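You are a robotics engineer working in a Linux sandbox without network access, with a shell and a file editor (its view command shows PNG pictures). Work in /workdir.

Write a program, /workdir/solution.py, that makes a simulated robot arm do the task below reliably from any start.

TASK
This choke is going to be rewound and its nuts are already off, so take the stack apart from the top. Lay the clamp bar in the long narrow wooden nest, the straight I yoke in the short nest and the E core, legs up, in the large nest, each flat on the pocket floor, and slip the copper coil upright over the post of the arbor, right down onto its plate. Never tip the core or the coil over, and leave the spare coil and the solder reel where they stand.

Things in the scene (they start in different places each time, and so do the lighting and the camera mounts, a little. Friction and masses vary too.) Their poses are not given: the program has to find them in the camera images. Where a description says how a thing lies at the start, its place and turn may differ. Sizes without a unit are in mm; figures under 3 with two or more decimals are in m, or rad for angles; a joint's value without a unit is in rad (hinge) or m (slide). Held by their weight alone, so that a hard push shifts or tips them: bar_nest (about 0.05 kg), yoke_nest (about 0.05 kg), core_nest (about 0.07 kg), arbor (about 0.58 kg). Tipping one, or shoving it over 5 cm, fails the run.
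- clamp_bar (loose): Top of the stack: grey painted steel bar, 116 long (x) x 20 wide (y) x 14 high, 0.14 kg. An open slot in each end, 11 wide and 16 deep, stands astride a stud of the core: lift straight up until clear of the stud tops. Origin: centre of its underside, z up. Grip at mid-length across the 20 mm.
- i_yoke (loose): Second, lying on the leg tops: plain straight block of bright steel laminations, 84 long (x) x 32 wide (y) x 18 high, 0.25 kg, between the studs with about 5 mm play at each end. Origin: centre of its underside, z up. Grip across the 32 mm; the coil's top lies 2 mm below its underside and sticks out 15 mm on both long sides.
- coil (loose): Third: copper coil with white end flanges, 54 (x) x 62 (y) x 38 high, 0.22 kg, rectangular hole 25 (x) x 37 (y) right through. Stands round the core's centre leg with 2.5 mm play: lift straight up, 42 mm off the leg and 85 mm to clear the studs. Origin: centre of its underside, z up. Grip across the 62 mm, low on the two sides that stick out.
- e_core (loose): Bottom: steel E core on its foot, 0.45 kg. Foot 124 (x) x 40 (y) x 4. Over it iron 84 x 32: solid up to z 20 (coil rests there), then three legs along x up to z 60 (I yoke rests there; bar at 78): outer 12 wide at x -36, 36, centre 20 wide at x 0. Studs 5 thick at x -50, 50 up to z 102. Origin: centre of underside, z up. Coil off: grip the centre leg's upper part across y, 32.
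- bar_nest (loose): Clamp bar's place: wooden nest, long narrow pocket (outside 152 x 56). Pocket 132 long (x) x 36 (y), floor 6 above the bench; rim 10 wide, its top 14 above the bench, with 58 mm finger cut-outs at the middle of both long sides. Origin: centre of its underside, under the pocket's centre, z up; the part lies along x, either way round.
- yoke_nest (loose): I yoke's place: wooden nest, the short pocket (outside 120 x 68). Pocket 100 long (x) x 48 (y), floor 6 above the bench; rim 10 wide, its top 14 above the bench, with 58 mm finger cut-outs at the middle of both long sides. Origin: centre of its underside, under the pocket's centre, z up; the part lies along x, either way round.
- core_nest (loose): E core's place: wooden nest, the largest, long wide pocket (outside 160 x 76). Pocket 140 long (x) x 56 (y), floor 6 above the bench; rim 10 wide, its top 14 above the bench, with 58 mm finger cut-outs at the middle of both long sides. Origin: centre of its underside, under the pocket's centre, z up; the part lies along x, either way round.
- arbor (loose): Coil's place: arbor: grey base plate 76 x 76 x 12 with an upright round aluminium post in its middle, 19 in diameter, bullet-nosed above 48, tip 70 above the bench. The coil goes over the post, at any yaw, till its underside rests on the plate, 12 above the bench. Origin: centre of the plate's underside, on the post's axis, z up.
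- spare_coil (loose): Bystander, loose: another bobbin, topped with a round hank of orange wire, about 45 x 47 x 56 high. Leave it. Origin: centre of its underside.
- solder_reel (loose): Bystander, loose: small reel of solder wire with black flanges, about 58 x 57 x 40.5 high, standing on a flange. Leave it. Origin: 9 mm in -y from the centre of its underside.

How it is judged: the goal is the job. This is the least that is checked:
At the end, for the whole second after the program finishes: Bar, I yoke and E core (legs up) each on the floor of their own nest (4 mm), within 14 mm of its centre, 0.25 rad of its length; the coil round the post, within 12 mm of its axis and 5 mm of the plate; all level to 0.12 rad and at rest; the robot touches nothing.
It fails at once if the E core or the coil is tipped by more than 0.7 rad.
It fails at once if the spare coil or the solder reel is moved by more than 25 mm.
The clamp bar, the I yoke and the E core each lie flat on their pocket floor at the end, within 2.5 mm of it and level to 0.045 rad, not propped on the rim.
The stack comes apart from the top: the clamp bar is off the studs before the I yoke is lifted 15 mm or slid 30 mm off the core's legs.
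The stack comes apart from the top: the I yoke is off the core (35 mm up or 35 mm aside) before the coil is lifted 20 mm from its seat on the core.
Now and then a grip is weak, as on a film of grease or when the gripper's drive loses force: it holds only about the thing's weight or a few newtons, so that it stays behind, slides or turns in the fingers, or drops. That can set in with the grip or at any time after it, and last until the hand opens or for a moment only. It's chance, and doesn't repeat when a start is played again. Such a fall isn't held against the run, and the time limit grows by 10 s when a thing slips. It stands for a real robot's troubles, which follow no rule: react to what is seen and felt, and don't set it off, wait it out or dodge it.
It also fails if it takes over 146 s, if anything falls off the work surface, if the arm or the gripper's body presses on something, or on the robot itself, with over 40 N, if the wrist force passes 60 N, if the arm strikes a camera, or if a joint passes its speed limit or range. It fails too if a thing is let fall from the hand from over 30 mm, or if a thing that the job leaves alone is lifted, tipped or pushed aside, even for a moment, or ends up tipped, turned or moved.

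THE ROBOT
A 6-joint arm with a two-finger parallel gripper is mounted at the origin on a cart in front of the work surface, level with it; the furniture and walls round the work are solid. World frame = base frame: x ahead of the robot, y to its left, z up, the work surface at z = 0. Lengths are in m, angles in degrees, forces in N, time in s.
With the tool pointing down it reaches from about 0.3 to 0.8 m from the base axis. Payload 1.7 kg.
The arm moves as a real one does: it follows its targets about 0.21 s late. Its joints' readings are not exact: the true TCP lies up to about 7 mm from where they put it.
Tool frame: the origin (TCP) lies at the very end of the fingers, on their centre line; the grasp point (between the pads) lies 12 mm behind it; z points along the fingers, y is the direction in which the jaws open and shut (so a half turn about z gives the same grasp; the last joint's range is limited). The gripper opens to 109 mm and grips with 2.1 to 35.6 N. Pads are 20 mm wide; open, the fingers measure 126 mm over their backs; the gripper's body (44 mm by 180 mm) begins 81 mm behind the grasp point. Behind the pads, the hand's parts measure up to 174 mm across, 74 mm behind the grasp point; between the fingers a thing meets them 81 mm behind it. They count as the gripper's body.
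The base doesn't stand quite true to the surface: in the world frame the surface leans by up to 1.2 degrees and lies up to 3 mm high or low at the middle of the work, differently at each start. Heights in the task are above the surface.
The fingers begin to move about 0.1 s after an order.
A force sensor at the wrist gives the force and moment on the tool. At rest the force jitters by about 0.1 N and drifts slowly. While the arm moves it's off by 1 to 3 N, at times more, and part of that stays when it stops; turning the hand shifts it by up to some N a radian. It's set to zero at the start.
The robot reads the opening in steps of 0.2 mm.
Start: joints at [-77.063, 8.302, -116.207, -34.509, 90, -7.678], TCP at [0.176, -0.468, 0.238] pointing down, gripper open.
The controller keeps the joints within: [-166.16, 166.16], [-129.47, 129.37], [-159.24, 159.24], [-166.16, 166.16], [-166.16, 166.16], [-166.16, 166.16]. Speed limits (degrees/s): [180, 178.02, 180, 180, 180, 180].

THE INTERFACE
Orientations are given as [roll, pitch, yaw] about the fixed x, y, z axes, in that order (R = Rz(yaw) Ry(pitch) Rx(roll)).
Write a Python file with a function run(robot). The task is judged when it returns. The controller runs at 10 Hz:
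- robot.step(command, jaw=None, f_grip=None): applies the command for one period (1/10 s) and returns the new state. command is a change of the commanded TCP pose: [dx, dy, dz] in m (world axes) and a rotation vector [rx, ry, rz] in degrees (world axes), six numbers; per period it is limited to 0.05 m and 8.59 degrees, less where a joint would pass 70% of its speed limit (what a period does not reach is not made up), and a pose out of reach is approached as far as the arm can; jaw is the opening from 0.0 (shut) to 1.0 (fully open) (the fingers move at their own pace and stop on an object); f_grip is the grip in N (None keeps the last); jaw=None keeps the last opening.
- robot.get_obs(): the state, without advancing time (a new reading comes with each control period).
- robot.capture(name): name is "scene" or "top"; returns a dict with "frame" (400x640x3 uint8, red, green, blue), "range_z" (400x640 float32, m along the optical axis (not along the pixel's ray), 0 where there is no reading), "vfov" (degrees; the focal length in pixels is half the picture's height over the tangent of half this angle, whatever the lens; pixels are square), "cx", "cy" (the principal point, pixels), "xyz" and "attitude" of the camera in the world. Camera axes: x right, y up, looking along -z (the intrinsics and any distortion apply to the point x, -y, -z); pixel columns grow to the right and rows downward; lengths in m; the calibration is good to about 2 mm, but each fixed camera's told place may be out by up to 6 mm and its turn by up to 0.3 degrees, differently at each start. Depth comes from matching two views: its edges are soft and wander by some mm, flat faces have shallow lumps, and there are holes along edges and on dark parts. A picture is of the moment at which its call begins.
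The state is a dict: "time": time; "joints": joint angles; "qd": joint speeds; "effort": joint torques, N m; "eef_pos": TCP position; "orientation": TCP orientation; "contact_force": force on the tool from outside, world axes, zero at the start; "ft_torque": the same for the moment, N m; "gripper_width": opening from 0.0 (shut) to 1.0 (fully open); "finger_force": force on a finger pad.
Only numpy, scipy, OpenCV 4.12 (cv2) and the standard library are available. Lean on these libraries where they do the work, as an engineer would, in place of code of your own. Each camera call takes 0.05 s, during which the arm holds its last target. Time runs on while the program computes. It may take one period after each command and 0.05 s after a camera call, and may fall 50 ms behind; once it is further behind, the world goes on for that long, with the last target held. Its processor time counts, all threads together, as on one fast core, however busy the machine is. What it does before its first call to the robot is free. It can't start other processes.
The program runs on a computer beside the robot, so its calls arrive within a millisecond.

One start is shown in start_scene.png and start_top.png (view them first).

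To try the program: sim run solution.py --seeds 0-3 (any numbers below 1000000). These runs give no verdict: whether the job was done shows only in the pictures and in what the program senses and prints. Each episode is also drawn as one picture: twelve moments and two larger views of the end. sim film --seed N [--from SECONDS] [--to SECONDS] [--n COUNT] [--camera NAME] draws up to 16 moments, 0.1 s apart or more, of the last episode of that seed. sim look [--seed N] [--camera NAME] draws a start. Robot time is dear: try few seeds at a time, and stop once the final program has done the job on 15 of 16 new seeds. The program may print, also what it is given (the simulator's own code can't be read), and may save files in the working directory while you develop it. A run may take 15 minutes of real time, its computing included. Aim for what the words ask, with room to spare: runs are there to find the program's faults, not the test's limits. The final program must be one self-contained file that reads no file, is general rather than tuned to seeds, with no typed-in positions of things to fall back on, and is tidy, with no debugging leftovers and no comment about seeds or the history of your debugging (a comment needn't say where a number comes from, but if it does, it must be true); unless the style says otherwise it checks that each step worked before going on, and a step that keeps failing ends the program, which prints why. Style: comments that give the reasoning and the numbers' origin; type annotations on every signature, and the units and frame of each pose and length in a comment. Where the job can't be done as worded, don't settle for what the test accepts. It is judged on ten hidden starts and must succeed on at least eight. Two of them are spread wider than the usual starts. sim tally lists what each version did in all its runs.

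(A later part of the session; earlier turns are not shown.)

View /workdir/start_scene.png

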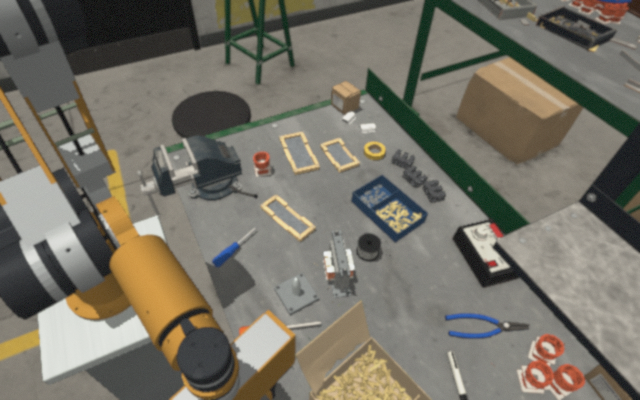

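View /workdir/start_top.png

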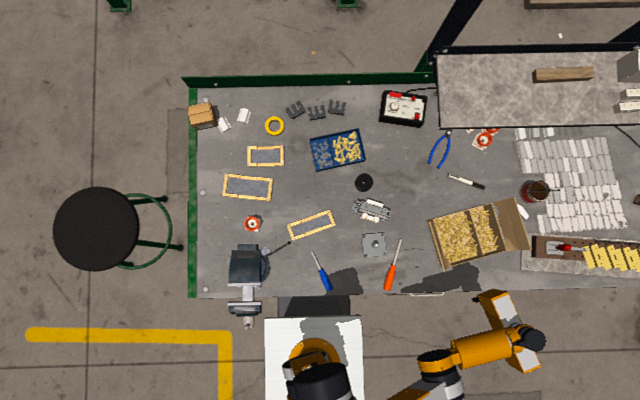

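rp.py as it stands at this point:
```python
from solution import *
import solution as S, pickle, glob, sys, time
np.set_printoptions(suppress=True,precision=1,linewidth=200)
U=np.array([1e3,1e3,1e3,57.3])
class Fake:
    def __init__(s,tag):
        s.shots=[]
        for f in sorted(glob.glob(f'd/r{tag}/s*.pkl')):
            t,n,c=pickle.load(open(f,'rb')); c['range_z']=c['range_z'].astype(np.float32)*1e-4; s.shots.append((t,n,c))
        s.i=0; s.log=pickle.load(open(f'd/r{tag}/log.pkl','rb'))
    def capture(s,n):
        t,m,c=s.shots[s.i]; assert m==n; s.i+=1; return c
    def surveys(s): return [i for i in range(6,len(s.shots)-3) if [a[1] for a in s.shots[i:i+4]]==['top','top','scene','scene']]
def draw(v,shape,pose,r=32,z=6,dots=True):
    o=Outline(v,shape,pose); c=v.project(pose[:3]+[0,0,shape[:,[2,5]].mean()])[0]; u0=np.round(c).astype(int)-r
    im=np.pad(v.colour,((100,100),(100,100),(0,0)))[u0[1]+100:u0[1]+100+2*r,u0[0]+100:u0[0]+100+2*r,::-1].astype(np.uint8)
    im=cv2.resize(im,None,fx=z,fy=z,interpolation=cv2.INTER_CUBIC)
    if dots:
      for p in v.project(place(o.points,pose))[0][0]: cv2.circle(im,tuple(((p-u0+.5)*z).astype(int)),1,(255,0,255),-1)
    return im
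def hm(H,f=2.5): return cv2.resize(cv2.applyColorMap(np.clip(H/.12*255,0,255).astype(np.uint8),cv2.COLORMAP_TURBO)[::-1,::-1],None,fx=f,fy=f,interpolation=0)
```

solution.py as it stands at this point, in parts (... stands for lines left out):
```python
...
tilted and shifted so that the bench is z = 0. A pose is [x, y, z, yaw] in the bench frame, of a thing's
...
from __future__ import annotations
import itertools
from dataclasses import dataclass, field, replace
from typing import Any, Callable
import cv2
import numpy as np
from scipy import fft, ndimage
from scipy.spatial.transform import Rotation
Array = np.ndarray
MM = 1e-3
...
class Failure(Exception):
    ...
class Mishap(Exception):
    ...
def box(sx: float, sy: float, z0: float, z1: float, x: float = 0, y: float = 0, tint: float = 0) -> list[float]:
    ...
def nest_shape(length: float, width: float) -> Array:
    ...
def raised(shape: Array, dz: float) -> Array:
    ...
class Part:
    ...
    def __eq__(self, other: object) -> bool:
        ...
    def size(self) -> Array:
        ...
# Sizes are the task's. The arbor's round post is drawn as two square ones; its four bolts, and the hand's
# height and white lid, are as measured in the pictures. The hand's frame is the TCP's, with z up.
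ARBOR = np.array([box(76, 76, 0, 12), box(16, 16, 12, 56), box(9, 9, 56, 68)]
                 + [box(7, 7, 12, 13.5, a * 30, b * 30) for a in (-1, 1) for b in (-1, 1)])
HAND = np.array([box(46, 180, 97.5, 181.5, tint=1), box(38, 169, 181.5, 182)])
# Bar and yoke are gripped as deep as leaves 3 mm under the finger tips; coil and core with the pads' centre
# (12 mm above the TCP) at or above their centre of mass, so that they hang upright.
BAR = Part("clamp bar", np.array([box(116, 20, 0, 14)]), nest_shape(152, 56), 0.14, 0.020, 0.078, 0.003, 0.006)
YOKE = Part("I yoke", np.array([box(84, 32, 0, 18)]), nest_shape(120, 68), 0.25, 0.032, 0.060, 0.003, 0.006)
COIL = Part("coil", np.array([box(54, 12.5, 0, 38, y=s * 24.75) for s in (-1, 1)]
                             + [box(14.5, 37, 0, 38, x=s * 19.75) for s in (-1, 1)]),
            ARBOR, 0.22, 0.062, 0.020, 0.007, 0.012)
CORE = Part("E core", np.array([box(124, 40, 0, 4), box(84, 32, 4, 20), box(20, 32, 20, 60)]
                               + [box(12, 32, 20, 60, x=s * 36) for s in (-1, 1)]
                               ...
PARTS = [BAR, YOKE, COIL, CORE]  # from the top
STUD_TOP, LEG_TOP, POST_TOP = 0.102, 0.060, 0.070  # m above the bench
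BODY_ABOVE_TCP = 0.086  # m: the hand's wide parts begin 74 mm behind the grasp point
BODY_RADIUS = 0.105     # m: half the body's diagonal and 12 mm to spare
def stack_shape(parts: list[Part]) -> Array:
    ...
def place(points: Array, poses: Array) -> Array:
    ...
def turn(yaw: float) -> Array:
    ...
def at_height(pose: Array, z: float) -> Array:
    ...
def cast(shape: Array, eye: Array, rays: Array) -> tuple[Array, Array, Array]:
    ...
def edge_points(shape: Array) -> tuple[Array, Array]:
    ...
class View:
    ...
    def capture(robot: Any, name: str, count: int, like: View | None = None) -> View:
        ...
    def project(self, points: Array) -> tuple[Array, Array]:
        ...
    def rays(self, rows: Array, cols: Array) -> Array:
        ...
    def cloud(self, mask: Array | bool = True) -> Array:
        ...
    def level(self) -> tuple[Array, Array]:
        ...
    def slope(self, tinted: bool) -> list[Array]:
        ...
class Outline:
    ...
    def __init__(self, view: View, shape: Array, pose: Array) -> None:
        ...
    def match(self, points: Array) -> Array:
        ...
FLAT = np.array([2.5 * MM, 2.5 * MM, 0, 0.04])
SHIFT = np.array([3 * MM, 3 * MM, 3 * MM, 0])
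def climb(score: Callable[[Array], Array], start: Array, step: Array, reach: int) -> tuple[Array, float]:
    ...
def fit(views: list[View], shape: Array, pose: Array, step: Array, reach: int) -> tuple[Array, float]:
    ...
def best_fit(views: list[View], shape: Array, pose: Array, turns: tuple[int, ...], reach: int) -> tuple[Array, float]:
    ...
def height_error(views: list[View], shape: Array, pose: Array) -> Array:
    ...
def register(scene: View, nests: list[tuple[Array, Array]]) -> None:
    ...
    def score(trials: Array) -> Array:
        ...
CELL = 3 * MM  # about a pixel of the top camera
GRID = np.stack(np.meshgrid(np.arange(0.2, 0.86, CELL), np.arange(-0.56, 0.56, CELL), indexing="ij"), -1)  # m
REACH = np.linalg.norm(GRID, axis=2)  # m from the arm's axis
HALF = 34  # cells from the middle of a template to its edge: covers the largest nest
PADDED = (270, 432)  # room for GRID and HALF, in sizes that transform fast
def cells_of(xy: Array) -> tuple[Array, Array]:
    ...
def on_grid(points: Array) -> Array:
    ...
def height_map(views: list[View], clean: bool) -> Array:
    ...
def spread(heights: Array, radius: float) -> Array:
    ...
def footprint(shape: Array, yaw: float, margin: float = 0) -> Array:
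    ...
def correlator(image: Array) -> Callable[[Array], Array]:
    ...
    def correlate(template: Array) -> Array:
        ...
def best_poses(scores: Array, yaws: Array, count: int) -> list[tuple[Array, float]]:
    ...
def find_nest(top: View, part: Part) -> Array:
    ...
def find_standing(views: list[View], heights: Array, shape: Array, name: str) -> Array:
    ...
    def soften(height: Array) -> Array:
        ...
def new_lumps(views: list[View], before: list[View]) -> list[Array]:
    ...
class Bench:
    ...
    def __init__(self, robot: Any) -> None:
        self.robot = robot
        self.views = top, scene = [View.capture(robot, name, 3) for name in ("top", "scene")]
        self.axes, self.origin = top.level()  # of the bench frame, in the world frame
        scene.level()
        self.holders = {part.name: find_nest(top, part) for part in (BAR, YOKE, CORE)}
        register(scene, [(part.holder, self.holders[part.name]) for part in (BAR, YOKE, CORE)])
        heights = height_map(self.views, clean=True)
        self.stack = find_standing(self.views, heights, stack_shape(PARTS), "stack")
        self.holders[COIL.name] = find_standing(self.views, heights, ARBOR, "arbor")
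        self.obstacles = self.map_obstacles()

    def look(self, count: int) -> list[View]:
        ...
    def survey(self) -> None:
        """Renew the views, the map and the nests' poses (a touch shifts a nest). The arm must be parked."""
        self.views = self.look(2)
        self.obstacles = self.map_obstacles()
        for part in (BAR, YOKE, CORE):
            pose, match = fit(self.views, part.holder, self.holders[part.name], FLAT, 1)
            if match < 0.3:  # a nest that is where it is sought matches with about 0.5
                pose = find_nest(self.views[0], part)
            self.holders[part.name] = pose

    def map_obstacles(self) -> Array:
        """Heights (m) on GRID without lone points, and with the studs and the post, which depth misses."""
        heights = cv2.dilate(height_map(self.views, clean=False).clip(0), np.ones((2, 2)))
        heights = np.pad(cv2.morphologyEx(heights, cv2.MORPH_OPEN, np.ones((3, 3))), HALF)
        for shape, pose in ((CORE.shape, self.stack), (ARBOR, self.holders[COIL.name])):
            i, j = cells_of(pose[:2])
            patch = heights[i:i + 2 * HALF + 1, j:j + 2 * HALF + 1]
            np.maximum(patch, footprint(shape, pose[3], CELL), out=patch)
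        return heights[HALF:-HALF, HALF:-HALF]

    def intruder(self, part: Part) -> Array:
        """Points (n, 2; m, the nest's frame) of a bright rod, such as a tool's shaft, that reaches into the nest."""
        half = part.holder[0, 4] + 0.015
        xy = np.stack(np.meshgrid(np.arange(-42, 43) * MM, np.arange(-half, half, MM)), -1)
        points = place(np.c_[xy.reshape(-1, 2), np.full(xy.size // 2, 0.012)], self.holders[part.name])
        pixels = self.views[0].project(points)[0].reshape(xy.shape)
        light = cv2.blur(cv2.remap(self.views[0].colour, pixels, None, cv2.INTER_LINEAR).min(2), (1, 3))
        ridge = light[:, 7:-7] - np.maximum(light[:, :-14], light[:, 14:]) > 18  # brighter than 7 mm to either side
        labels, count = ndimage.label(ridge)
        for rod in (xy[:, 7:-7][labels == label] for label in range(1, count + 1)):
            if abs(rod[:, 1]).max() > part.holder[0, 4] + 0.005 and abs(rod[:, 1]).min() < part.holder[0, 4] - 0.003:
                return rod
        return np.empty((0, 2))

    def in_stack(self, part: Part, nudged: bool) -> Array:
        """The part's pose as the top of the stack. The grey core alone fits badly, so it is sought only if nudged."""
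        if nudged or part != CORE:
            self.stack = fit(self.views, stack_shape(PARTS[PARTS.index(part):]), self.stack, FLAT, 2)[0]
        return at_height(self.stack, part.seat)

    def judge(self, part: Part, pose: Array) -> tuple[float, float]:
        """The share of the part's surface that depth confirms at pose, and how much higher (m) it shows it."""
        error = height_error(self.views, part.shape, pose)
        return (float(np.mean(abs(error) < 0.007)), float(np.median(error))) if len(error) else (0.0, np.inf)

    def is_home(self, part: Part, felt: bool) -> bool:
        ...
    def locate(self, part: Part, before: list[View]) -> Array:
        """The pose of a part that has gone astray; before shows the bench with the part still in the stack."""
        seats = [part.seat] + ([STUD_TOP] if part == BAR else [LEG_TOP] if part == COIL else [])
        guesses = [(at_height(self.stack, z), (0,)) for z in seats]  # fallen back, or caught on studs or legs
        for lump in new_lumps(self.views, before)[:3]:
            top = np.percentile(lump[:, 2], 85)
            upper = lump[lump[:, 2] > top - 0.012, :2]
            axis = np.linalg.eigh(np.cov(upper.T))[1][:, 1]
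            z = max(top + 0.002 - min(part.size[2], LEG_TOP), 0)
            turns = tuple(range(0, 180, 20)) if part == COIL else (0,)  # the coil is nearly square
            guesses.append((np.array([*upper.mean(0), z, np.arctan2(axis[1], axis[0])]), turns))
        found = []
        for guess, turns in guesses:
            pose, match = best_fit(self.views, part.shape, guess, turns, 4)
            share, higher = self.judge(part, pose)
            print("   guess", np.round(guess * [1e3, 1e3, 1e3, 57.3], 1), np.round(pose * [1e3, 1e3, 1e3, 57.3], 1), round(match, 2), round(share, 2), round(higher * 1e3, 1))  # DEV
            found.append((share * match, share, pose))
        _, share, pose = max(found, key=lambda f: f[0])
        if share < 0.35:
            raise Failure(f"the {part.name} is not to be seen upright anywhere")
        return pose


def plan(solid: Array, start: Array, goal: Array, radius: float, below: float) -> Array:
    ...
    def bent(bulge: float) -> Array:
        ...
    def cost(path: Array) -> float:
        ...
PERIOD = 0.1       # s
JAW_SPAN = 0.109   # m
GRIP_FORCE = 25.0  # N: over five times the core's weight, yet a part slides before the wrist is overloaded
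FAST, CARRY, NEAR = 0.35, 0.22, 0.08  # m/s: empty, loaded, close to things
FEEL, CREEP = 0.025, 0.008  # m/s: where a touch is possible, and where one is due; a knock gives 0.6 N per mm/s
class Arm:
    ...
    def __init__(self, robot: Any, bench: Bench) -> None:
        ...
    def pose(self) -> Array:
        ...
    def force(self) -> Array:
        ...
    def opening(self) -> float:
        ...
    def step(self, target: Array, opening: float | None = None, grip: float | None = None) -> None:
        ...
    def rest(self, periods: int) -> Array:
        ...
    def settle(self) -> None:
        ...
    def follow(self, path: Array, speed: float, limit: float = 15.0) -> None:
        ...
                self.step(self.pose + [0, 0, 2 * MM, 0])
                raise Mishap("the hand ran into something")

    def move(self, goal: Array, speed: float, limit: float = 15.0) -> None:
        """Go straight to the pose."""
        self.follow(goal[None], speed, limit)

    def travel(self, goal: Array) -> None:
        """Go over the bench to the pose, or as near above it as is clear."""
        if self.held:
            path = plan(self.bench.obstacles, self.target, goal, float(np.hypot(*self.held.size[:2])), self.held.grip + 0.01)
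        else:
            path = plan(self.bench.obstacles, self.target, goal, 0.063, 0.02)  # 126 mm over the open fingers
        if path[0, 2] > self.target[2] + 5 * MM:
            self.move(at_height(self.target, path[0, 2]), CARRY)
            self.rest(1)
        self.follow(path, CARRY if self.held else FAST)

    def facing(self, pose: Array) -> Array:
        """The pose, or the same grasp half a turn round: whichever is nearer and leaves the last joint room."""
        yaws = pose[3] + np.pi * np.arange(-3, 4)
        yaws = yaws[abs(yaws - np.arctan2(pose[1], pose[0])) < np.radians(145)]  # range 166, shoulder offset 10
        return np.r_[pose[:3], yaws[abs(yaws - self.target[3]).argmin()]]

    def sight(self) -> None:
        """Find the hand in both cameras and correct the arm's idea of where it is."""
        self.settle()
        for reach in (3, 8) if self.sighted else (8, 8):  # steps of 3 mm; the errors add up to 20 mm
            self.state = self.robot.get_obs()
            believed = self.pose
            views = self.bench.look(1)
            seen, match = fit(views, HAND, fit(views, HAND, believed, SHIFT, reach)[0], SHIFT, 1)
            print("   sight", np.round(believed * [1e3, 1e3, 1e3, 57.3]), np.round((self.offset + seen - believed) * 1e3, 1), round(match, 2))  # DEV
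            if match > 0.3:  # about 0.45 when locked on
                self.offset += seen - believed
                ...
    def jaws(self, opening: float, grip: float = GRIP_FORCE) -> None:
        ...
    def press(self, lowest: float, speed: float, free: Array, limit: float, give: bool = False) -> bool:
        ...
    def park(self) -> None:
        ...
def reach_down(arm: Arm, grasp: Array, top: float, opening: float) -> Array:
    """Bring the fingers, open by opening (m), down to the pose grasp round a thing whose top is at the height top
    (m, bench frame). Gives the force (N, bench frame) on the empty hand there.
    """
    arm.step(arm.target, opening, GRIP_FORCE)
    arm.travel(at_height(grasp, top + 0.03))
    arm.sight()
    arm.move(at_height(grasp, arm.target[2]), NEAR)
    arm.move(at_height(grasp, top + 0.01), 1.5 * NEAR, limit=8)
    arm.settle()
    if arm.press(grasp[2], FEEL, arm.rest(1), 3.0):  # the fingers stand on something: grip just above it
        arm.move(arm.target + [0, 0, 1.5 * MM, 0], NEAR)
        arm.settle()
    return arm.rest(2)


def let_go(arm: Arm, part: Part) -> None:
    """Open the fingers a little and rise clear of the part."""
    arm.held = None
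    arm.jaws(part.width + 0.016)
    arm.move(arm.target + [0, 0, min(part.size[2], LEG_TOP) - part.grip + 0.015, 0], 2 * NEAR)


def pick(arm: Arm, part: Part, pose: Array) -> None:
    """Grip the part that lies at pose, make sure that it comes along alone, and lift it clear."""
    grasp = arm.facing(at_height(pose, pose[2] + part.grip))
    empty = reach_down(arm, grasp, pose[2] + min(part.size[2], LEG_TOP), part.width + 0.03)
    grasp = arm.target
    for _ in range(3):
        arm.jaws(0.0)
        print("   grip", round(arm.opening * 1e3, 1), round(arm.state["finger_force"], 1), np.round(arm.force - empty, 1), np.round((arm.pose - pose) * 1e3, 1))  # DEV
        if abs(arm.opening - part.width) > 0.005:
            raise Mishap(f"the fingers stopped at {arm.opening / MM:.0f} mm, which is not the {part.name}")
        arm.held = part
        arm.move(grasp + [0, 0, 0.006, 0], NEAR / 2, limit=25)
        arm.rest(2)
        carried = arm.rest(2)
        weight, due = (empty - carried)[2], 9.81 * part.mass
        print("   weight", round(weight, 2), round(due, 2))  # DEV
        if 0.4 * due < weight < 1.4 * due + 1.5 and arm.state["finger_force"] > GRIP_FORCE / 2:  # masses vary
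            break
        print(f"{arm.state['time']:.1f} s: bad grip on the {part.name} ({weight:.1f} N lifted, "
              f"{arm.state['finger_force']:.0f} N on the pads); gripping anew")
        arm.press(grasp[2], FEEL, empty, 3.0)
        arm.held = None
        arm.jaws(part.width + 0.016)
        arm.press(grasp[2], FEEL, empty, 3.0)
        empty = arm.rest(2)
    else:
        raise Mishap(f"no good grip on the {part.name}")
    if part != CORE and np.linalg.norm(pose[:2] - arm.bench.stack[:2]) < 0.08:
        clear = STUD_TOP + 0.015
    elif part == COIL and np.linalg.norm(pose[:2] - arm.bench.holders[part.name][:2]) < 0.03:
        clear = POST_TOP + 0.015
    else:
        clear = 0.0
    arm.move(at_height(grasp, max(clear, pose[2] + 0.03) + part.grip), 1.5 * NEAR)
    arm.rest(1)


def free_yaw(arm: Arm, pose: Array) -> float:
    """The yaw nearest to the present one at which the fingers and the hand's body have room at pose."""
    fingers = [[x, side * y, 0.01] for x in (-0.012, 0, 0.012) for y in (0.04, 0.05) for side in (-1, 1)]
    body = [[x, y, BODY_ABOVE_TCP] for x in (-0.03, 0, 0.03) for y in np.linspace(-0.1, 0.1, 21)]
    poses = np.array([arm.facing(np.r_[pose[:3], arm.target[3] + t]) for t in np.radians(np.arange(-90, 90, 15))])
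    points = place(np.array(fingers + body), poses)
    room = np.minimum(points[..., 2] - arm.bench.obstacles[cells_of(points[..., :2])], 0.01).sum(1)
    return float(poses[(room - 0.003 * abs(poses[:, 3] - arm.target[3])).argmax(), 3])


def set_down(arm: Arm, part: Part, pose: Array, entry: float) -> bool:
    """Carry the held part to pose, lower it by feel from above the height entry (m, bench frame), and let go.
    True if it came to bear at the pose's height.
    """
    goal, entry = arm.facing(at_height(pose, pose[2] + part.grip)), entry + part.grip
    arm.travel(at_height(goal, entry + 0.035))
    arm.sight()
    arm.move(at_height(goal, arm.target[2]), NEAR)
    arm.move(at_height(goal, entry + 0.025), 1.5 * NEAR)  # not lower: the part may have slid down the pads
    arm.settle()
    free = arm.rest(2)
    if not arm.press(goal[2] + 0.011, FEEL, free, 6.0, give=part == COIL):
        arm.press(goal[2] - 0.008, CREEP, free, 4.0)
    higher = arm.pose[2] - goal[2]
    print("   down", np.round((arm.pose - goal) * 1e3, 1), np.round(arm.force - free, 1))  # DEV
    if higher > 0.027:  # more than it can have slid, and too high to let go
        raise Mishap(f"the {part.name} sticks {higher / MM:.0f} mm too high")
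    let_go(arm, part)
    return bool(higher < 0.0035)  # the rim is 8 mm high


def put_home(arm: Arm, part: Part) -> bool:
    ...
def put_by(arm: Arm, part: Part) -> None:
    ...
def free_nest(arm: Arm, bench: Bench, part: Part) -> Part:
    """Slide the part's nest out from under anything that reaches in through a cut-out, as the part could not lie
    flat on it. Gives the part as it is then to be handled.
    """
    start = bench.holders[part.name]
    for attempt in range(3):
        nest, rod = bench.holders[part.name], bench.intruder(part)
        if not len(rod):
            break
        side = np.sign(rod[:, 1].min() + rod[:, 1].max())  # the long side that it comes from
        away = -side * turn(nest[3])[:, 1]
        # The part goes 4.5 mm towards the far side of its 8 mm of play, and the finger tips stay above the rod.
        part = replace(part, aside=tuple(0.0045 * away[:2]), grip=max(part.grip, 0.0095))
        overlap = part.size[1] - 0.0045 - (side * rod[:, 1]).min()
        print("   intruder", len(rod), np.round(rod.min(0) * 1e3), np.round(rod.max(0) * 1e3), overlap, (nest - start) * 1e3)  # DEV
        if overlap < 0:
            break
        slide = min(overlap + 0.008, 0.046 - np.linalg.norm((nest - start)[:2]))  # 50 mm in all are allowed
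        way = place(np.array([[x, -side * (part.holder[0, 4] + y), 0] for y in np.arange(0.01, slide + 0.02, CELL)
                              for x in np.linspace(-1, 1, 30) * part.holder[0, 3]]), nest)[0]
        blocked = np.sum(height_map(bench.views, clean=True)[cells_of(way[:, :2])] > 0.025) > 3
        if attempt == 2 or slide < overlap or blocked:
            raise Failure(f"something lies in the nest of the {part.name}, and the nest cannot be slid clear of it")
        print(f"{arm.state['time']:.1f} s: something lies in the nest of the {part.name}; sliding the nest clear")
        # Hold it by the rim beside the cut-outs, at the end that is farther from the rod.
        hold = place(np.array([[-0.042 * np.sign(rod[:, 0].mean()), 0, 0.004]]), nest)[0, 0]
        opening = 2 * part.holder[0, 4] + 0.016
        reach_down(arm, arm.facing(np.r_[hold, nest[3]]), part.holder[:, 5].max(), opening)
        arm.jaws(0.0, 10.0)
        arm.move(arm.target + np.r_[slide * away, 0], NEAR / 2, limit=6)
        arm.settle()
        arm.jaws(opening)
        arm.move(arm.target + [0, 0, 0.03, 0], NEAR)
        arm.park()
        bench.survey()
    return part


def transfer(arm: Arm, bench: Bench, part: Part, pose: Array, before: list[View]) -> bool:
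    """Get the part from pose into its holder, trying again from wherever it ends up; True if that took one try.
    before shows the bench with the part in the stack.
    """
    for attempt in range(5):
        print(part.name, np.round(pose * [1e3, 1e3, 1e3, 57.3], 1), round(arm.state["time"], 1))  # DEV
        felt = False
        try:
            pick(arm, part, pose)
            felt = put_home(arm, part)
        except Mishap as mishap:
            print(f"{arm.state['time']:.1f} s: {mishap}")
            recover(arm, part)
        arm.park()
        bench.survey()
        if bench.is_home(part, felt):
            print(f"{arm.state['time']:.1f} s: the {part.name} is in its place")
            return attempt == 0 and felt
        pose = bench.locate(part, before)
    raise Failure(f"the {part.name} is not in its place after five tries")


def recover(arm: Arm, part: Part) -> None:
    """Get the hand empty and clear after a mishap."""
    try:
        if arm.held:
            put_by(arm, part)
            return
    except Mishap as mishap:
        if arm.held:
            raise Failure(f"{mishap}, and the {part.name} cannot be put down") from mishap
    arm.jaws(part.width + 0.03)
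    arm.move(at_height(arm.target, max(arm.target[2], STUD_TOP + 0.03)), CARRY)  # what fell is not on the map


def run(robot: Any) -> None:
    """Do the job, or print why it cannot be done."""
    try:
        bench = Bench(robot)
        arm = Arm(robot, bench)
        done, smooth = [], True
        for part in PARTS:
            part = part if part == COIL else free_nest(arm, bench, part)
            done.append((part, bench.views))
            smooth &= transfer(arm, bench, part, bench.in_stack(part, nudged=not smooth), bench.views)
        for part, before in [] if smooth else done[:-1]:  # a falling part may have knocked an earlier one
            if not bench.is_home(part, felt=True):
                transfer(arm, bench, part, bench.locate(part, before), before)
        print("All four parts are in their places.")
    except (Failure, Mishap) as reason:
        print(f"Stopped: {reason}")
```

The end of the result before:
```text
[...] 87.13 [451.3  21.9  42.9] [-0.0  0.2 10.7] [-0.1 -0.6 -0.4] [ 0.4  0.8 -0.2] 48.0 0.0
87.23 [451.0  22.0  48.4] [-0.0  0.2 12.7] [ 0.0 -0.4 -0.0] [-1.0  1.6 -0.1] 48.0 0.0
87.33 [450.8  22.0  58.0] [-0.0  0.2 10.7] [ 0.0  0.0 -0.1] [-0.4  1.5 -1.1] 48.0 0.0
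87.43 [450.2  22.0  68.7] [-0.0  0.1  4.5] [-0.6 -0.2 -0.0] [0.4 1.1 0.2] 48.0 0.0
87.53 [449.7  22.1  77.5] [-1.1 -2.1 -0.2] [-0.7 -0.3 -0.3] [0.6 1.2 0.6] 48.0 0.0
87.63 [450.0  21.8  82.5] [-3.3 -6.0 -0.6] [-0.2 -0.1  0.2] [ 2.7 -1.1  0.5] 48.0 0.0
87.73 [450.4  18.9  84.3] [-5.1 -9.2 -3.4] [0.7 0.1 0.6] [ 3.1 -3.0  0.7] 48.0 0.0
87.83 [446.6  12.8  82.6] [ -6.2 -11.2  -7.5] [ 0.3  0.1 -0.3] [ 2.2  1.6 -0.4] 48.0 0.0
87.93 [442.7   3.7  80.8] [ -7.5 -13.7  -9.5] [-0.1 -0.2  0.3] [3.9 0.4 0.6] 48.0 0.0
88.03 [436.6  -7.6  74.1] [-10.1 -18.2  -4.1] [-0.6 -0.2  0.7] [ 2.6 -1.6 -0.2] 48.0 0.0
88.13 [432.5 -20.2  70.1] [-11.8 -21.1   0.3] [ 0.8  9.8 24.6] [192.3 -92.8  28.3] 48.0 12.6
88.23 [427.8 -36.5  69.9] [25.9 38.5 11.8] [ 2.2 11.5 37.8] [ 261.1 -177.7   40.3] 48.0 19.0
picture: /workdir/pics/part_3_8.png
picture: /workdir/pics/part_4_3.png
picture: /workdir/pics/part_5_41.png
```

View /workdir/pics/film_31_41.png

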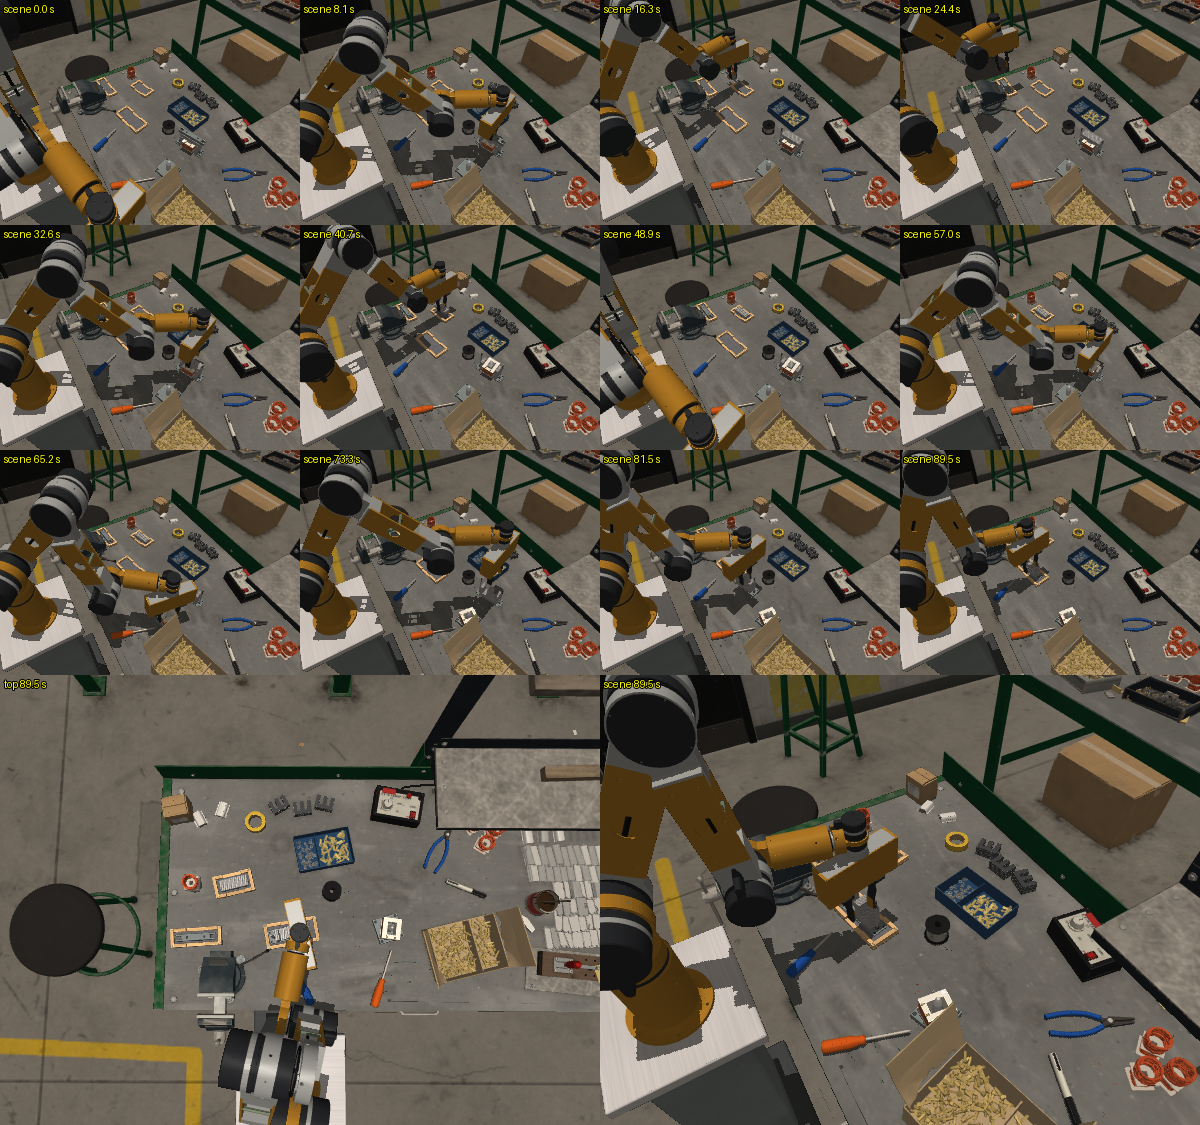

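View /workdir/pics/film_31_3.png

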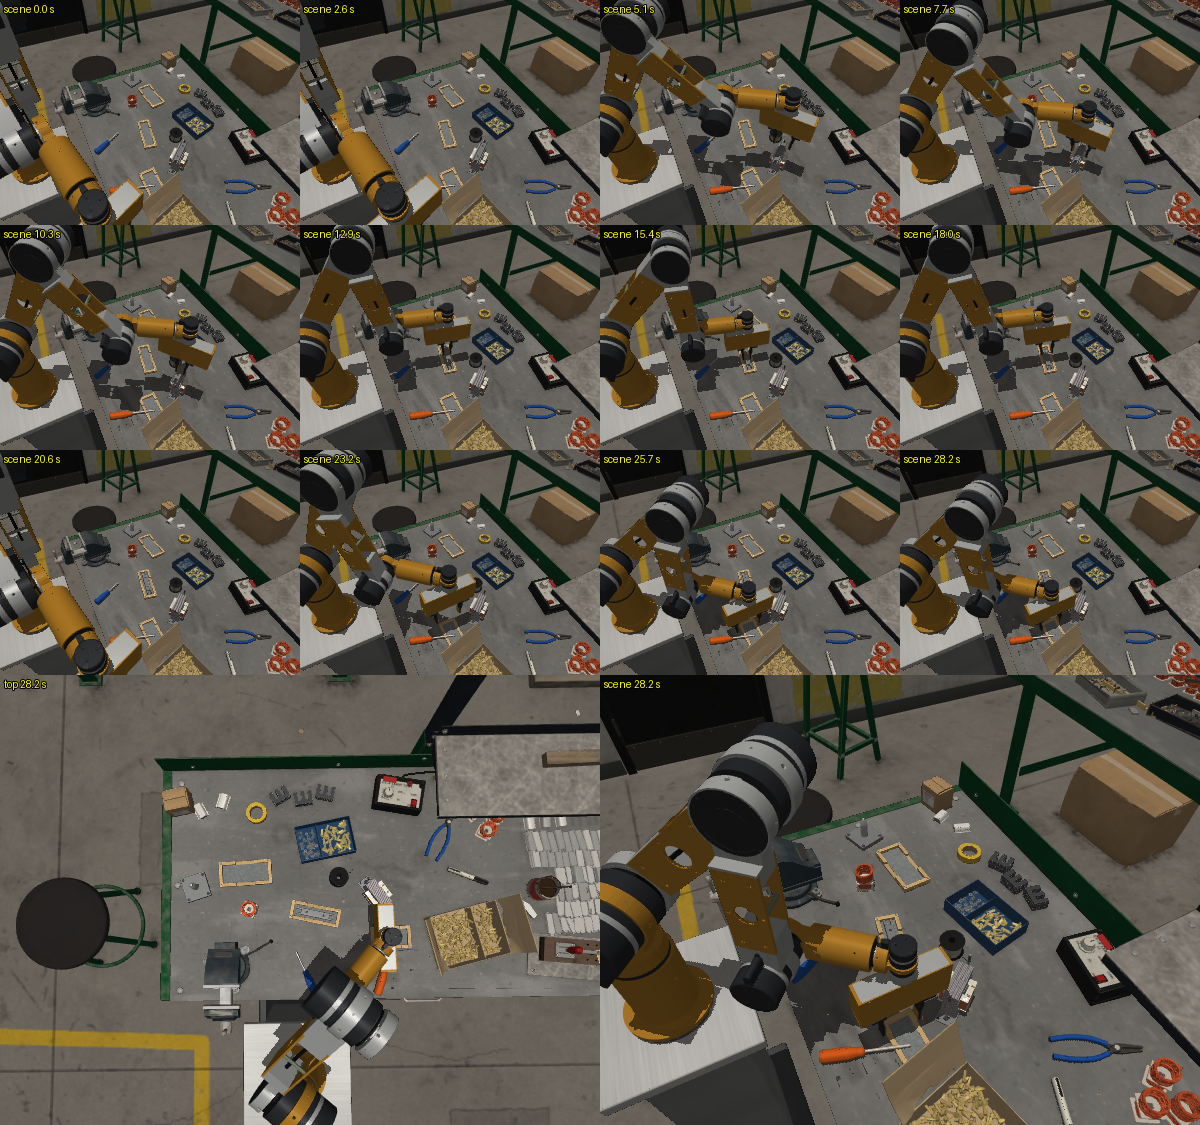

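```bash
cd /workdir; cat > t8.py <<'E'
from rp import *
SL=np.array([box(84,20,0,14)]+[box(16,4.5,0,14,a*50,b*7.75) for a in(-1,1) for b in(-1,1)])
J=[]
for tag in ('21086','62464','58600','6246','2108'):
    F=Fake(tag); b=Bench(F); sv=F.surveys()
    for k,i in enumerate(sv[:4]):
        F.i=i; b.survey()
        C={0:[(SL,BAR),(BAR.shape,BAR)],1:[(YOKE.shape,YOKE)],2:[(CORE.shape,None)],3:[(CORE.shape,CORE)]}[k]
        if tag in('6246','2108') and k>2: continue
        for sh,p in C:
            h=b.stack if p is None else at_height(b.holders[p.name],.006)
            q,m=fit(b.views,sh,h,FLAT,4); print(tag,k,len(sh),(q-h)*U,round(m,2),[(fit([v],sh,h,FLAT,4)[0]-h)*U for v in b.views])
            if sh is not BAR.shape and k!=1: J.append(np.hstack([draw(b.views[0],sh,q,32,5),draw(b.views[1],sh,q,40,4)]))
while len(J)%3: J.append(J[0]*0)
cv2.imwrite('d/o.png',np.vstack([np.hstack(J[i:i+3]) for i in range(0,len(J),3)]))
E
python3 t8.py
```

View /workdir/d/o.png

```text
21086 0 5 [-1.7  0.5  0.   0.4] 0.3 [array([-1.4,  0.2,  0. ,  0.3]), array([-1.7,  0.2,  0. ,  0.4])]
21086 0 1 [-1.4 -0.3  0.   0.1] 0.29 [array([-1.1, -0.9,  0. ,  0.3]), array([-0.3, -6.7,  0. , -4.4])]
21086 1 1 [-0.3  0.3  0.  -0.6] 0.41 [array([-0.6, -0.3,  0. ,  0.3]), array([ 0.2,  0.8,  0. , -1.3])]
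21086 2 7 [-2.2 -1.4  0.   1.6] 0.32 [array([-1.9, -3.1,  0. ,  0.9]), array([-3. , -0.2,  0. , -0.1])]
21086 3 7 [-2.8  0.9  0.  -0.6] 0.34 [array([-1.7,  0.9,  0. , -0.6]), array([-3.4,  0.5,  0. , -0.4])]
62464 0 5 [-1.4 -0.9  0.  -0.3] 0.33 [array([-0.3, -0.6,  0. , -1.9]), array([-1.4, -3.1,  0. ,  0.1])]
62464 0 1 [-1.9  6.9  0.  -0.3] 0.33 [array([-0.5, -3.4,  0. , -1.6]), array([-2.2,  6.6,  0. , -0.3])]
62464 1 1 [ 0.  -2.3  0.   0.6] 0.41 [array([ 0. , -1.6,  0. ,  0.6]), array([-1.4, -6.6,  0. , -0.4])]
62464 2 7 [-0.9  0.   0.   0. ] 0.35 [array([-0.5,  0.5,  0. , -0.7]), array([-1.2, -0.3,  0. ,  0. ])]
58600 0 5 [-3.3 -0.3  0.   0.7] 0.27 [array([-0.6,  0.9,  0. ,  0.3]), array([-5.2, -5.3,  0. ,  0.4])]
58600 0 1 [ 2.  -0.5  0.   0.4] 0.27 [array([-0.3,  1.3,  0. ,  0.6]), array([-5.3, -5.3,  0. ,  0.3])]
6246 0 5 [-1.2 -1.4  0.   0. ] 0.32 [array([-0.6, -0.6,  0. , -2.4]), array([-1.3, -3.7,  0. ,  0.4])]
6246 0 1 [-1.7  7.   0.  -0.3] 0.33 [array([ 0. , -3.6,  0. , -0.4]), array([-2.2,  6.9,  0. , -0.3])]
6246 1 1 [-0.2 -2.7  0.   0.4] 0.4 [array([ 0.2, -2. ,  0. ,  0.1]), array([-1.6, -6.4,  0. , -0.7])]
6246 2 7 [-9.1 12.5  0.   6.7] 0.28 [array([-8.9, 12.3,  0. ,  6.6]), array([-11.4,  14.2,   0. ,  -7.6])]
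2108 0 5 [-1.4 -0.8  0.   0.3] 0.31 [array([-1.1, -0.9,  0. ,  0.3]), array([-2. , -0.5,  0. , -0.1])]
2108 0 1 [-1.1 -1.1  0.   0. ] 0.29 [array([-0.6, -1.7,  0. ,  0.1]), array([-0.6, -6.1,  0. , -3.6])]
2108 1 1 [-0.2  0.5  0.  -1.6] 0.42 [array([-0.6,  0.2,  0. , -1.3]), array([-0.2, -3.3,  0. , -3.9])]
```

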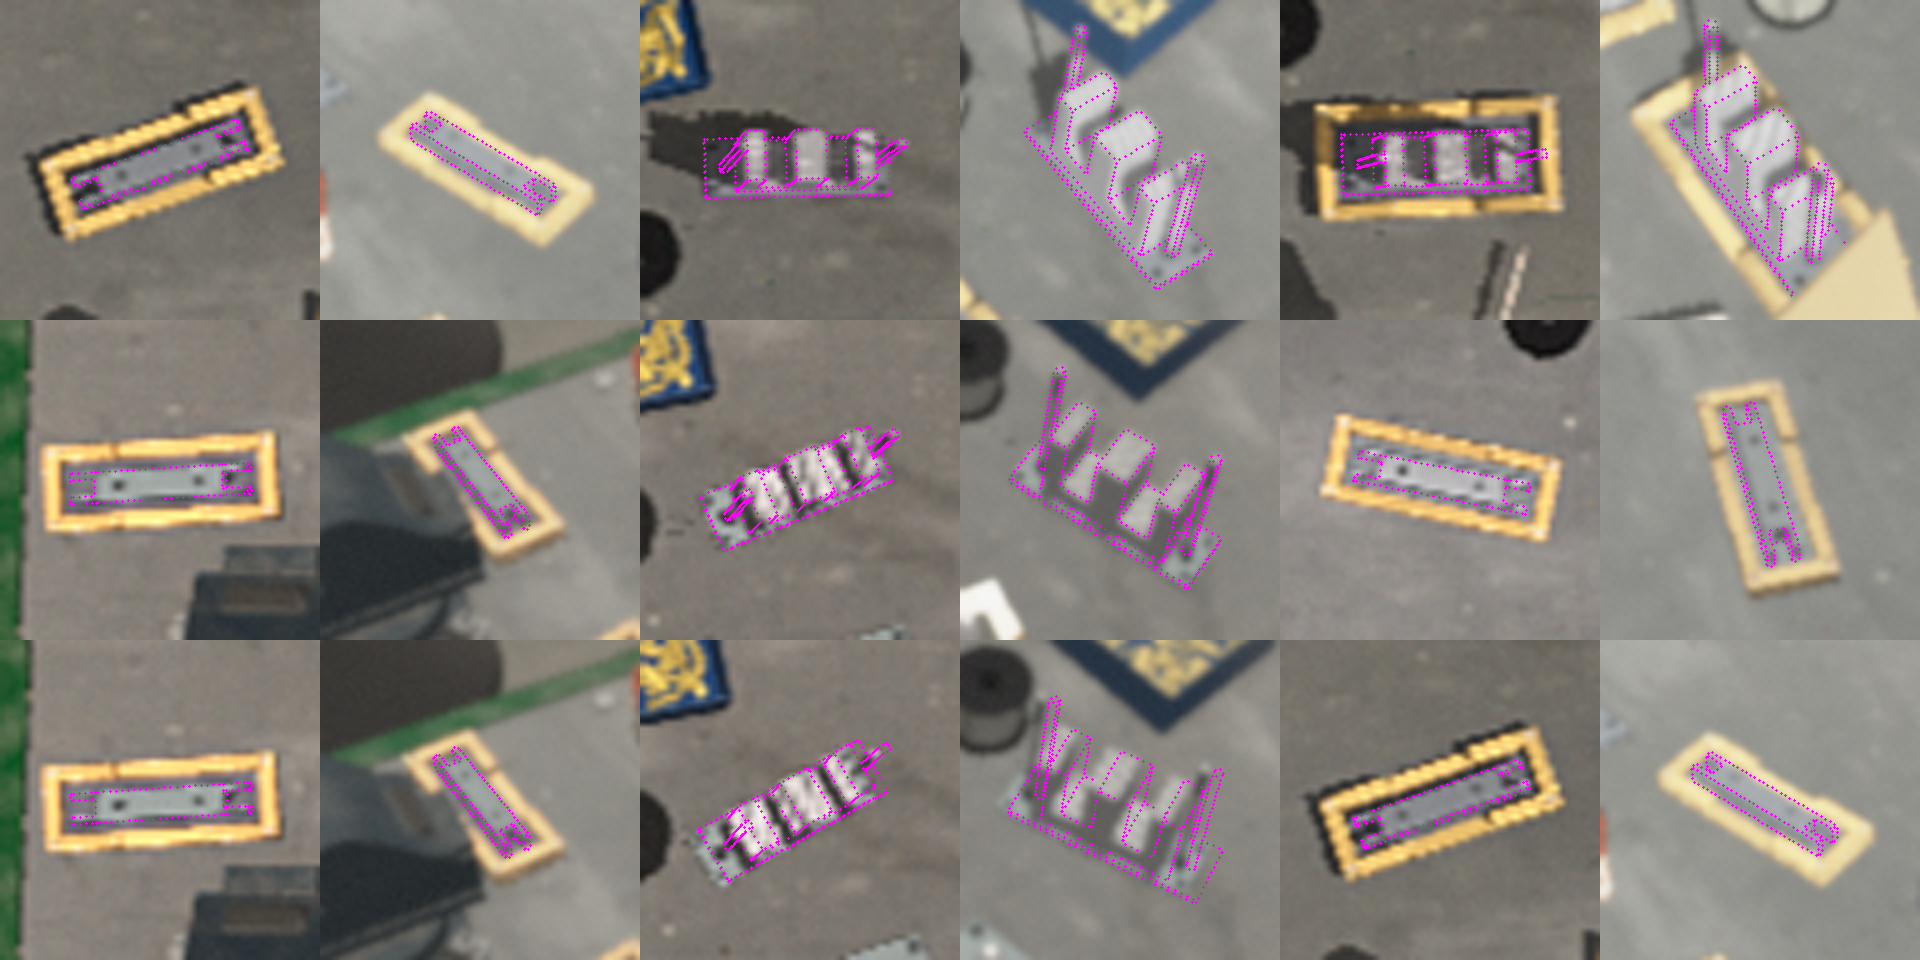

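```bash
cd /workdir; cat > ed.py <<'E'
s=open('solution.py').read()
def between(a,b,new):
    global s
    i=s.index(a); j=s.index(b,i) if b else len(s); s=s[:i]+new+s[j:]
def rep(a,b):
    global s
    assert a in s,a; s=s.replace(a,b)
def save(): open('solution.py','w').write(s)
E
python3 - <<'E'
exec(open('ed.py').read())
rep('''BAR = Part("clamp bar", np.array([box(116, 20, 0, 14)]), nest_shape(152, 56), 0.14''','''BAR = Part("clamp bar", np.array([box(84, 20, 0, 14)]
                                 + [box(16, 4.5, 0, 14, a * 50, b * 7.75) for a in (-1, 1) for b in (-1, 1)]),
           nest_shape(152, 56), 0.14''')
between("    def in_stack(","    def judge(",'''    def in_stack(self, part: Part) -> Array:
        """The part's pose as the top of the stack, which is sought anew if it is not where it was."""
        shape = stack_shape(PARTS[PARTS.index(part):])
        self.stack, match = fit(self.views, shape, self.stack, FLAT, 3)
        print("   stack", np.round(self.stack * [1e3, 1e3, 1e3, 57.3], 1), round(match, 2))  # DEV
        if match < 0.3:  # in the right place it matches with 0.3 to 0.45
            wider, better = best_fit(self.views, shape, self.stack, (-15, 0, 15), 6)
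            self.stack = wider if better > 1.1 * match else self.stack
        return at_height(self.stack, part.seat)

''')
rep('''        for shape, pose in ((CORE.shape, self.stack), (ARBOR, self.holders[COIL.name])):''','''        for shape, pose in ((CORE.shape, self.stack), (ARBOR, self.holders[COIL.name])):''')
rep("        self.obstacles = self.map_obstacles()\n        for part","        for part")
rep("            self.holders[part.name] = pose\n","            self.holders[part.name] = pose\n        self.obstacles = self.map_obstacles()\n")
rep("    def intruder(self",'''    def headroom(self, poses: Array, margin: float) -> Array:
        """The lowest TCP height (m) over each of poses (k, 4) at which the hand's body clears all by margin (m)."""
        body = [[x, y, 0] for x in np.linspace(-1, 1, 9) * (0.022 + margin)
                for y in np.linspace(-1, 1, 35) * (0.09 + margin)]
        return self.obstacles[cells_of(place(np.array(body), poses)[..., :2])].max(1) + margin - BODY_ABOVE_TCP

    def intruder(self''')
rep("> 18  # brighter than 7 mm to either side\n        labels, count = ndimage.label(ridge)","> 12  # brighter than 7 mm to either side\n        labels, count = ndimage.label(ndimage.binary_closing(ridge, np.ones((7, 1))))")
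between("    def travel(","    def facing(",'''    def travel(self, goal: Array) -> None:
        """Go over the bench to the pose, or as near above it as is clear."""
        if self.held:
            radius, below = float(np.hypot(*self.held.size[:2])), self.held.grip + 0.01  # it may slide a little
            path = plan(self.bench.obstacles, self.target, goal, radius, below)
        else:  # above every part, wherever it may have got to since the last look
            path = plan(self.bench.obstacles, self.target, goal, 0.063, 0.01)  # 126 mm over the open fingers
            path[:, 2] = np.maximum(path[:, 2], STUD_TOP + 0.035)
        if path[0, 2] > self.target[2] + 5 * MM:
            self.move(at_height(self.target, path[0, 2]), CARRY if self.held else FAST)
            self.rest(1)
        self.follow(path, CARRY if self.held else FAST)

    def descend(self, goal: Array) -> None:
        """Move over the pose and go down to it: briskly where the hand's body has room, else by feel."""
        self.move(at_height(goal, self.target[2]), NEAR)
        roomy = float(np.clip(self.bench.headroom(goal, 0.012)[0], goal[2], max(self.target[2], goal[2])))
        self.move(at_height(goal, roomy), 1.5 * NEAR, limit=8)
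        self.settle()
        if roomy > goal[2] and self.press(goal[2], FEEL, self.rest(1), 6.0):
            raise Mishap("the hand has no room to go down")

''')
between("    arm.move(at_height(grasp, arm.target[2]), NEAR)","    if arm.press(grasp[2]","    arm.descend(at_height(grasp, top + 0.01))\n")
between("    arm.move(at_height(goal, arm.target[2]), NEAR)","    free = arm.rest(2)","    arm.descend(at_height(goal, entry + 0.025))  # not lower: the part may have slid down the pads\n")
between("def let_go(","def pick(","")
rep("    let_go(arm, part)\n","    arm.held = None\n    arm.jaws(part.width + 0.016)\n")
rep("higher < 0.0035","higher < 0.0045")
between("    fingers = [[x, side","def set_down",'''    poses = np.array([arm.facing(np.r_[pose[:3], arm.target[3] + t]) for t in np.radians(np.arange(-90, 90, 15))])
    fingers = np.array([[x, side * y, 0] for x in (-0.012, 0, 0.012) for y in (0.04, 0.05) for side in (-1, 1)])
    under = arm.bench.obstacles[cells_of(place(fingers, poses)[..., :2])].max(1)
    lowest = np.maximum(np.maximum(under, arm.bench.headroom(poses, 0.012)), pose[2])
    return float(poses[(lowest + 0.003 * abs(poses[:, 3] - arm.target[3])).argmin(), 3])


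''')
between("        # Hold it by the rim","        arm.park()",'''        # Hold it by the rim beside the cut-outs, at the end where the rod and the hand's body are least in the way.
        holds = np.c_[place(np.array([[-0.042, 0, 0.004], [0.042, 0, 0.004]]), nest)[0], [nest[3]] * 2]
        hold = holds[(bench.headroom(holds, 0.012).clip(0) + 0.005 * np.sign(rod[:, 0].mean() * np.array([-1, 1]))).argmin()]
        opening = 2 * part.holder[0, 4] + 0.012
        reach_down(arm, arm.facing(hold), part.holder[:, 5].max(), opening)
        arm.jaws(0.0, 4.0)  # lightly, and eased off the bench, so that the arm's wavering cannot press it down
        arm.move(arm.target + [0, 0, MM, 0], NEAR)
        arm.move(arm.target + np.r_[slide * away, 0], NEAR / 2, limit=10)
        arm.settle()
        arm.jaws(opening)
''')
rep("    arm.move(at_height(arm.target, max(arm.target[2], STUD_TOP + 0.03)), CARRY)  # what fell is not on the map\n","")
rep("bench.in_stack(part, nudged=not smooth)","bench.in_stack(part)")
rep('''        pose = bench.locate(part, before)
''','''        pose = bench.locate(part, before)
''')
rep('''        _, share, pose = max(found, key=lambda f: f[0])
        if share < 0.35:
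            raise Failure(f"the {part.name} is not to be seen upright anywhere")
''','''        _, share, pose = max(found, key=lambda f: f[0])
        if share < 0.35:
            raise Failure(f"the {part.name} is not to be seen upright anywhere")
''')
rep("        if bench.is_home(part, felt):\n","        if bench.is_home(part, felt):\n")
rep("np.round((arm.pose - pose) * 1e3, 1))","np.round((arm.pose - pose)[:3] * 1e3, 1))")
rep('''        for part, before in [] if smooth''','''        bench.stack = bench.holders[CORE.name]  # that is where its studs now stand
        bench.obstacles = bench.map_obstacles()
        for part, before in [] if smooth''')
save()
E
cat > t9.py <<'E'
from rp import *
for d in sorted(glob.glob('d/r*')):
    tag=d[3:]; F=Fake(tag)
    if not F.shots: continue
    b=Bench(F)
    for i in [None]+F.surveys()[:1]:
        if i: F.i=i; b.survey()
        print(tag,[(p.name,len(q),q.min(0)*1e3,q.max(0)*1e3) for p,q in [(p,b.intruder(p)) for p in ((YOKE,CORE) if i else (BAR,YOKE,CORE))] if len(q)],[b.headroom(b.holders[p.name],.012)*1e3 for p in (BAR,YOKE,CORE)],b.headroom(b.stack,.012)*1e3)
E
python3 t9.py
```

```text
0009 [] [array([-43.2], dtype=float32), array([-60.4], dtype=float32), array([-62.4], dtype=float32)] [21.3]
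0895 [] [array([-57.8], dtype=float32), array([-60.6], dtype=float32), array([-60.5], dtype=float32)] [20.1]
2108 [] [array([-63.4], dtype=float32), array([-45.8], dtype=float32), array([-60.6], dtype=float32)] [20.]
2108 [] [array([-53.8], dtype=float32), array([-49.7], dtype=float32), array([-59.9], dtype=float32)] [7.1]
21086 [] [array([-63.4], dtype=float32), array([-45.8], dtype=float32), array([-60.6], dtype=float32)] [20.]
21086 [] [array([-53.5], dtype=float32), array([-45.3], dtype=float32), array([-60.2], dtype=float32)] [6.8]
3325 [] [array([-63.5], dtype=float32), array([-58.], dtype=float32), array([-49.7], dtype=float32)] [19.1]
3451 [] [array([-60.8], dtype=float32), array([-7.], dtype=float32), array([28.], dtype=float32)] [20.4]
3464 [] [array([-62.2], dtype=float32), array([-60.6], dtype=float32), array([-62.8], dtype=float32)] [18.7]
5000 [] [array([-60.6], dtype=float32), array([-60.4], dtype=float32), array([28.8], dtype=float32)] [19.3]
5035 [] [array([-61.8], dtype=float32), array([-60.6], dtype=float32), array([-60.7], dtype=float32)] [19.3]
5587 [] [array([-57.4], dtype=float32), array([-58.9], dtype=float32), array([-59.6], dtype=float32)] [21.2]
5772 [] [array([-34.8], dtype=float32), array([-60.5], dtype=float32), array([-28.3], dtype=float32)] [19.4]
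5860 [] [array([-61.1], dtype=float32), array([-61.4], dtype=float32), array([-63.], dtype=float32)] [19.4]
58600 [('I yoke', 293, array([-14.,  -4.]), array([ 7., 45.]))] [array([-34.4], dtype=float32), array([28.], dtype=float32), array([-27.5], dtype=float32)] [20.7]
58600 [('I yoke', 295, array([-14.,  -4.]), array([ 7., 45.]))] [array([-37.7], dtype=float32), array([28.], dtype=float32), array([-27.8], dtype=float32)] [9.7]
6194 [] [array([36.9], dtype=float32), array([-60.2], dtype=float32), array([-33.3], dtype=float32)] [19.1]
6246 [] [array([46.1], dtype=float32), array([-63.4], dtype=float32), array([-59.9], dtype=float32)] [18.7]
6246 [] [array([45.5], dtype=float32), array([-62.5], dtype=float32), array([-61.2], dtype=float32)] [6.]
62464 [] [array([46.1], dtype=float32), array([-63.4], dtype=float32), array([-59.9], dtype=float32)] [18.7]
62464 [] [array([46.9], dtype=float32), array([-61.6], dtype=float32), array([-60.6], dtype=float32)] [5.3]
7357 [('I yoke', 415, array([ -1., -29.]), array([18., 45.]))] [array([-58.9], dtype=float32), array([61.], dtype=float32), array([-58.9], dtype=float32)] [30.3]
7357 [('I yoke', 412, array([  0., -29.]), array([18., 45.]))] [array([-51.1], dtype=float32), array([64.3], dtype=float32), array([-57.7], dtype=float32)] [47.2]
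8622 [] [array([-57.6], dtype=float32), array([-59.2], dtype=float32), array([16.7], dtype=float32)] [19.6]
9208 [] [array([-59.4], dtype=float32), array([50.9], dtype=float32), array([-59.3], dtype=float32)] [18.8]
9811 [] [array([-61.7], dtype=float32), array([-62.1], dtype=float32), array([-61.3], dtype=float32)] [18.3]
```

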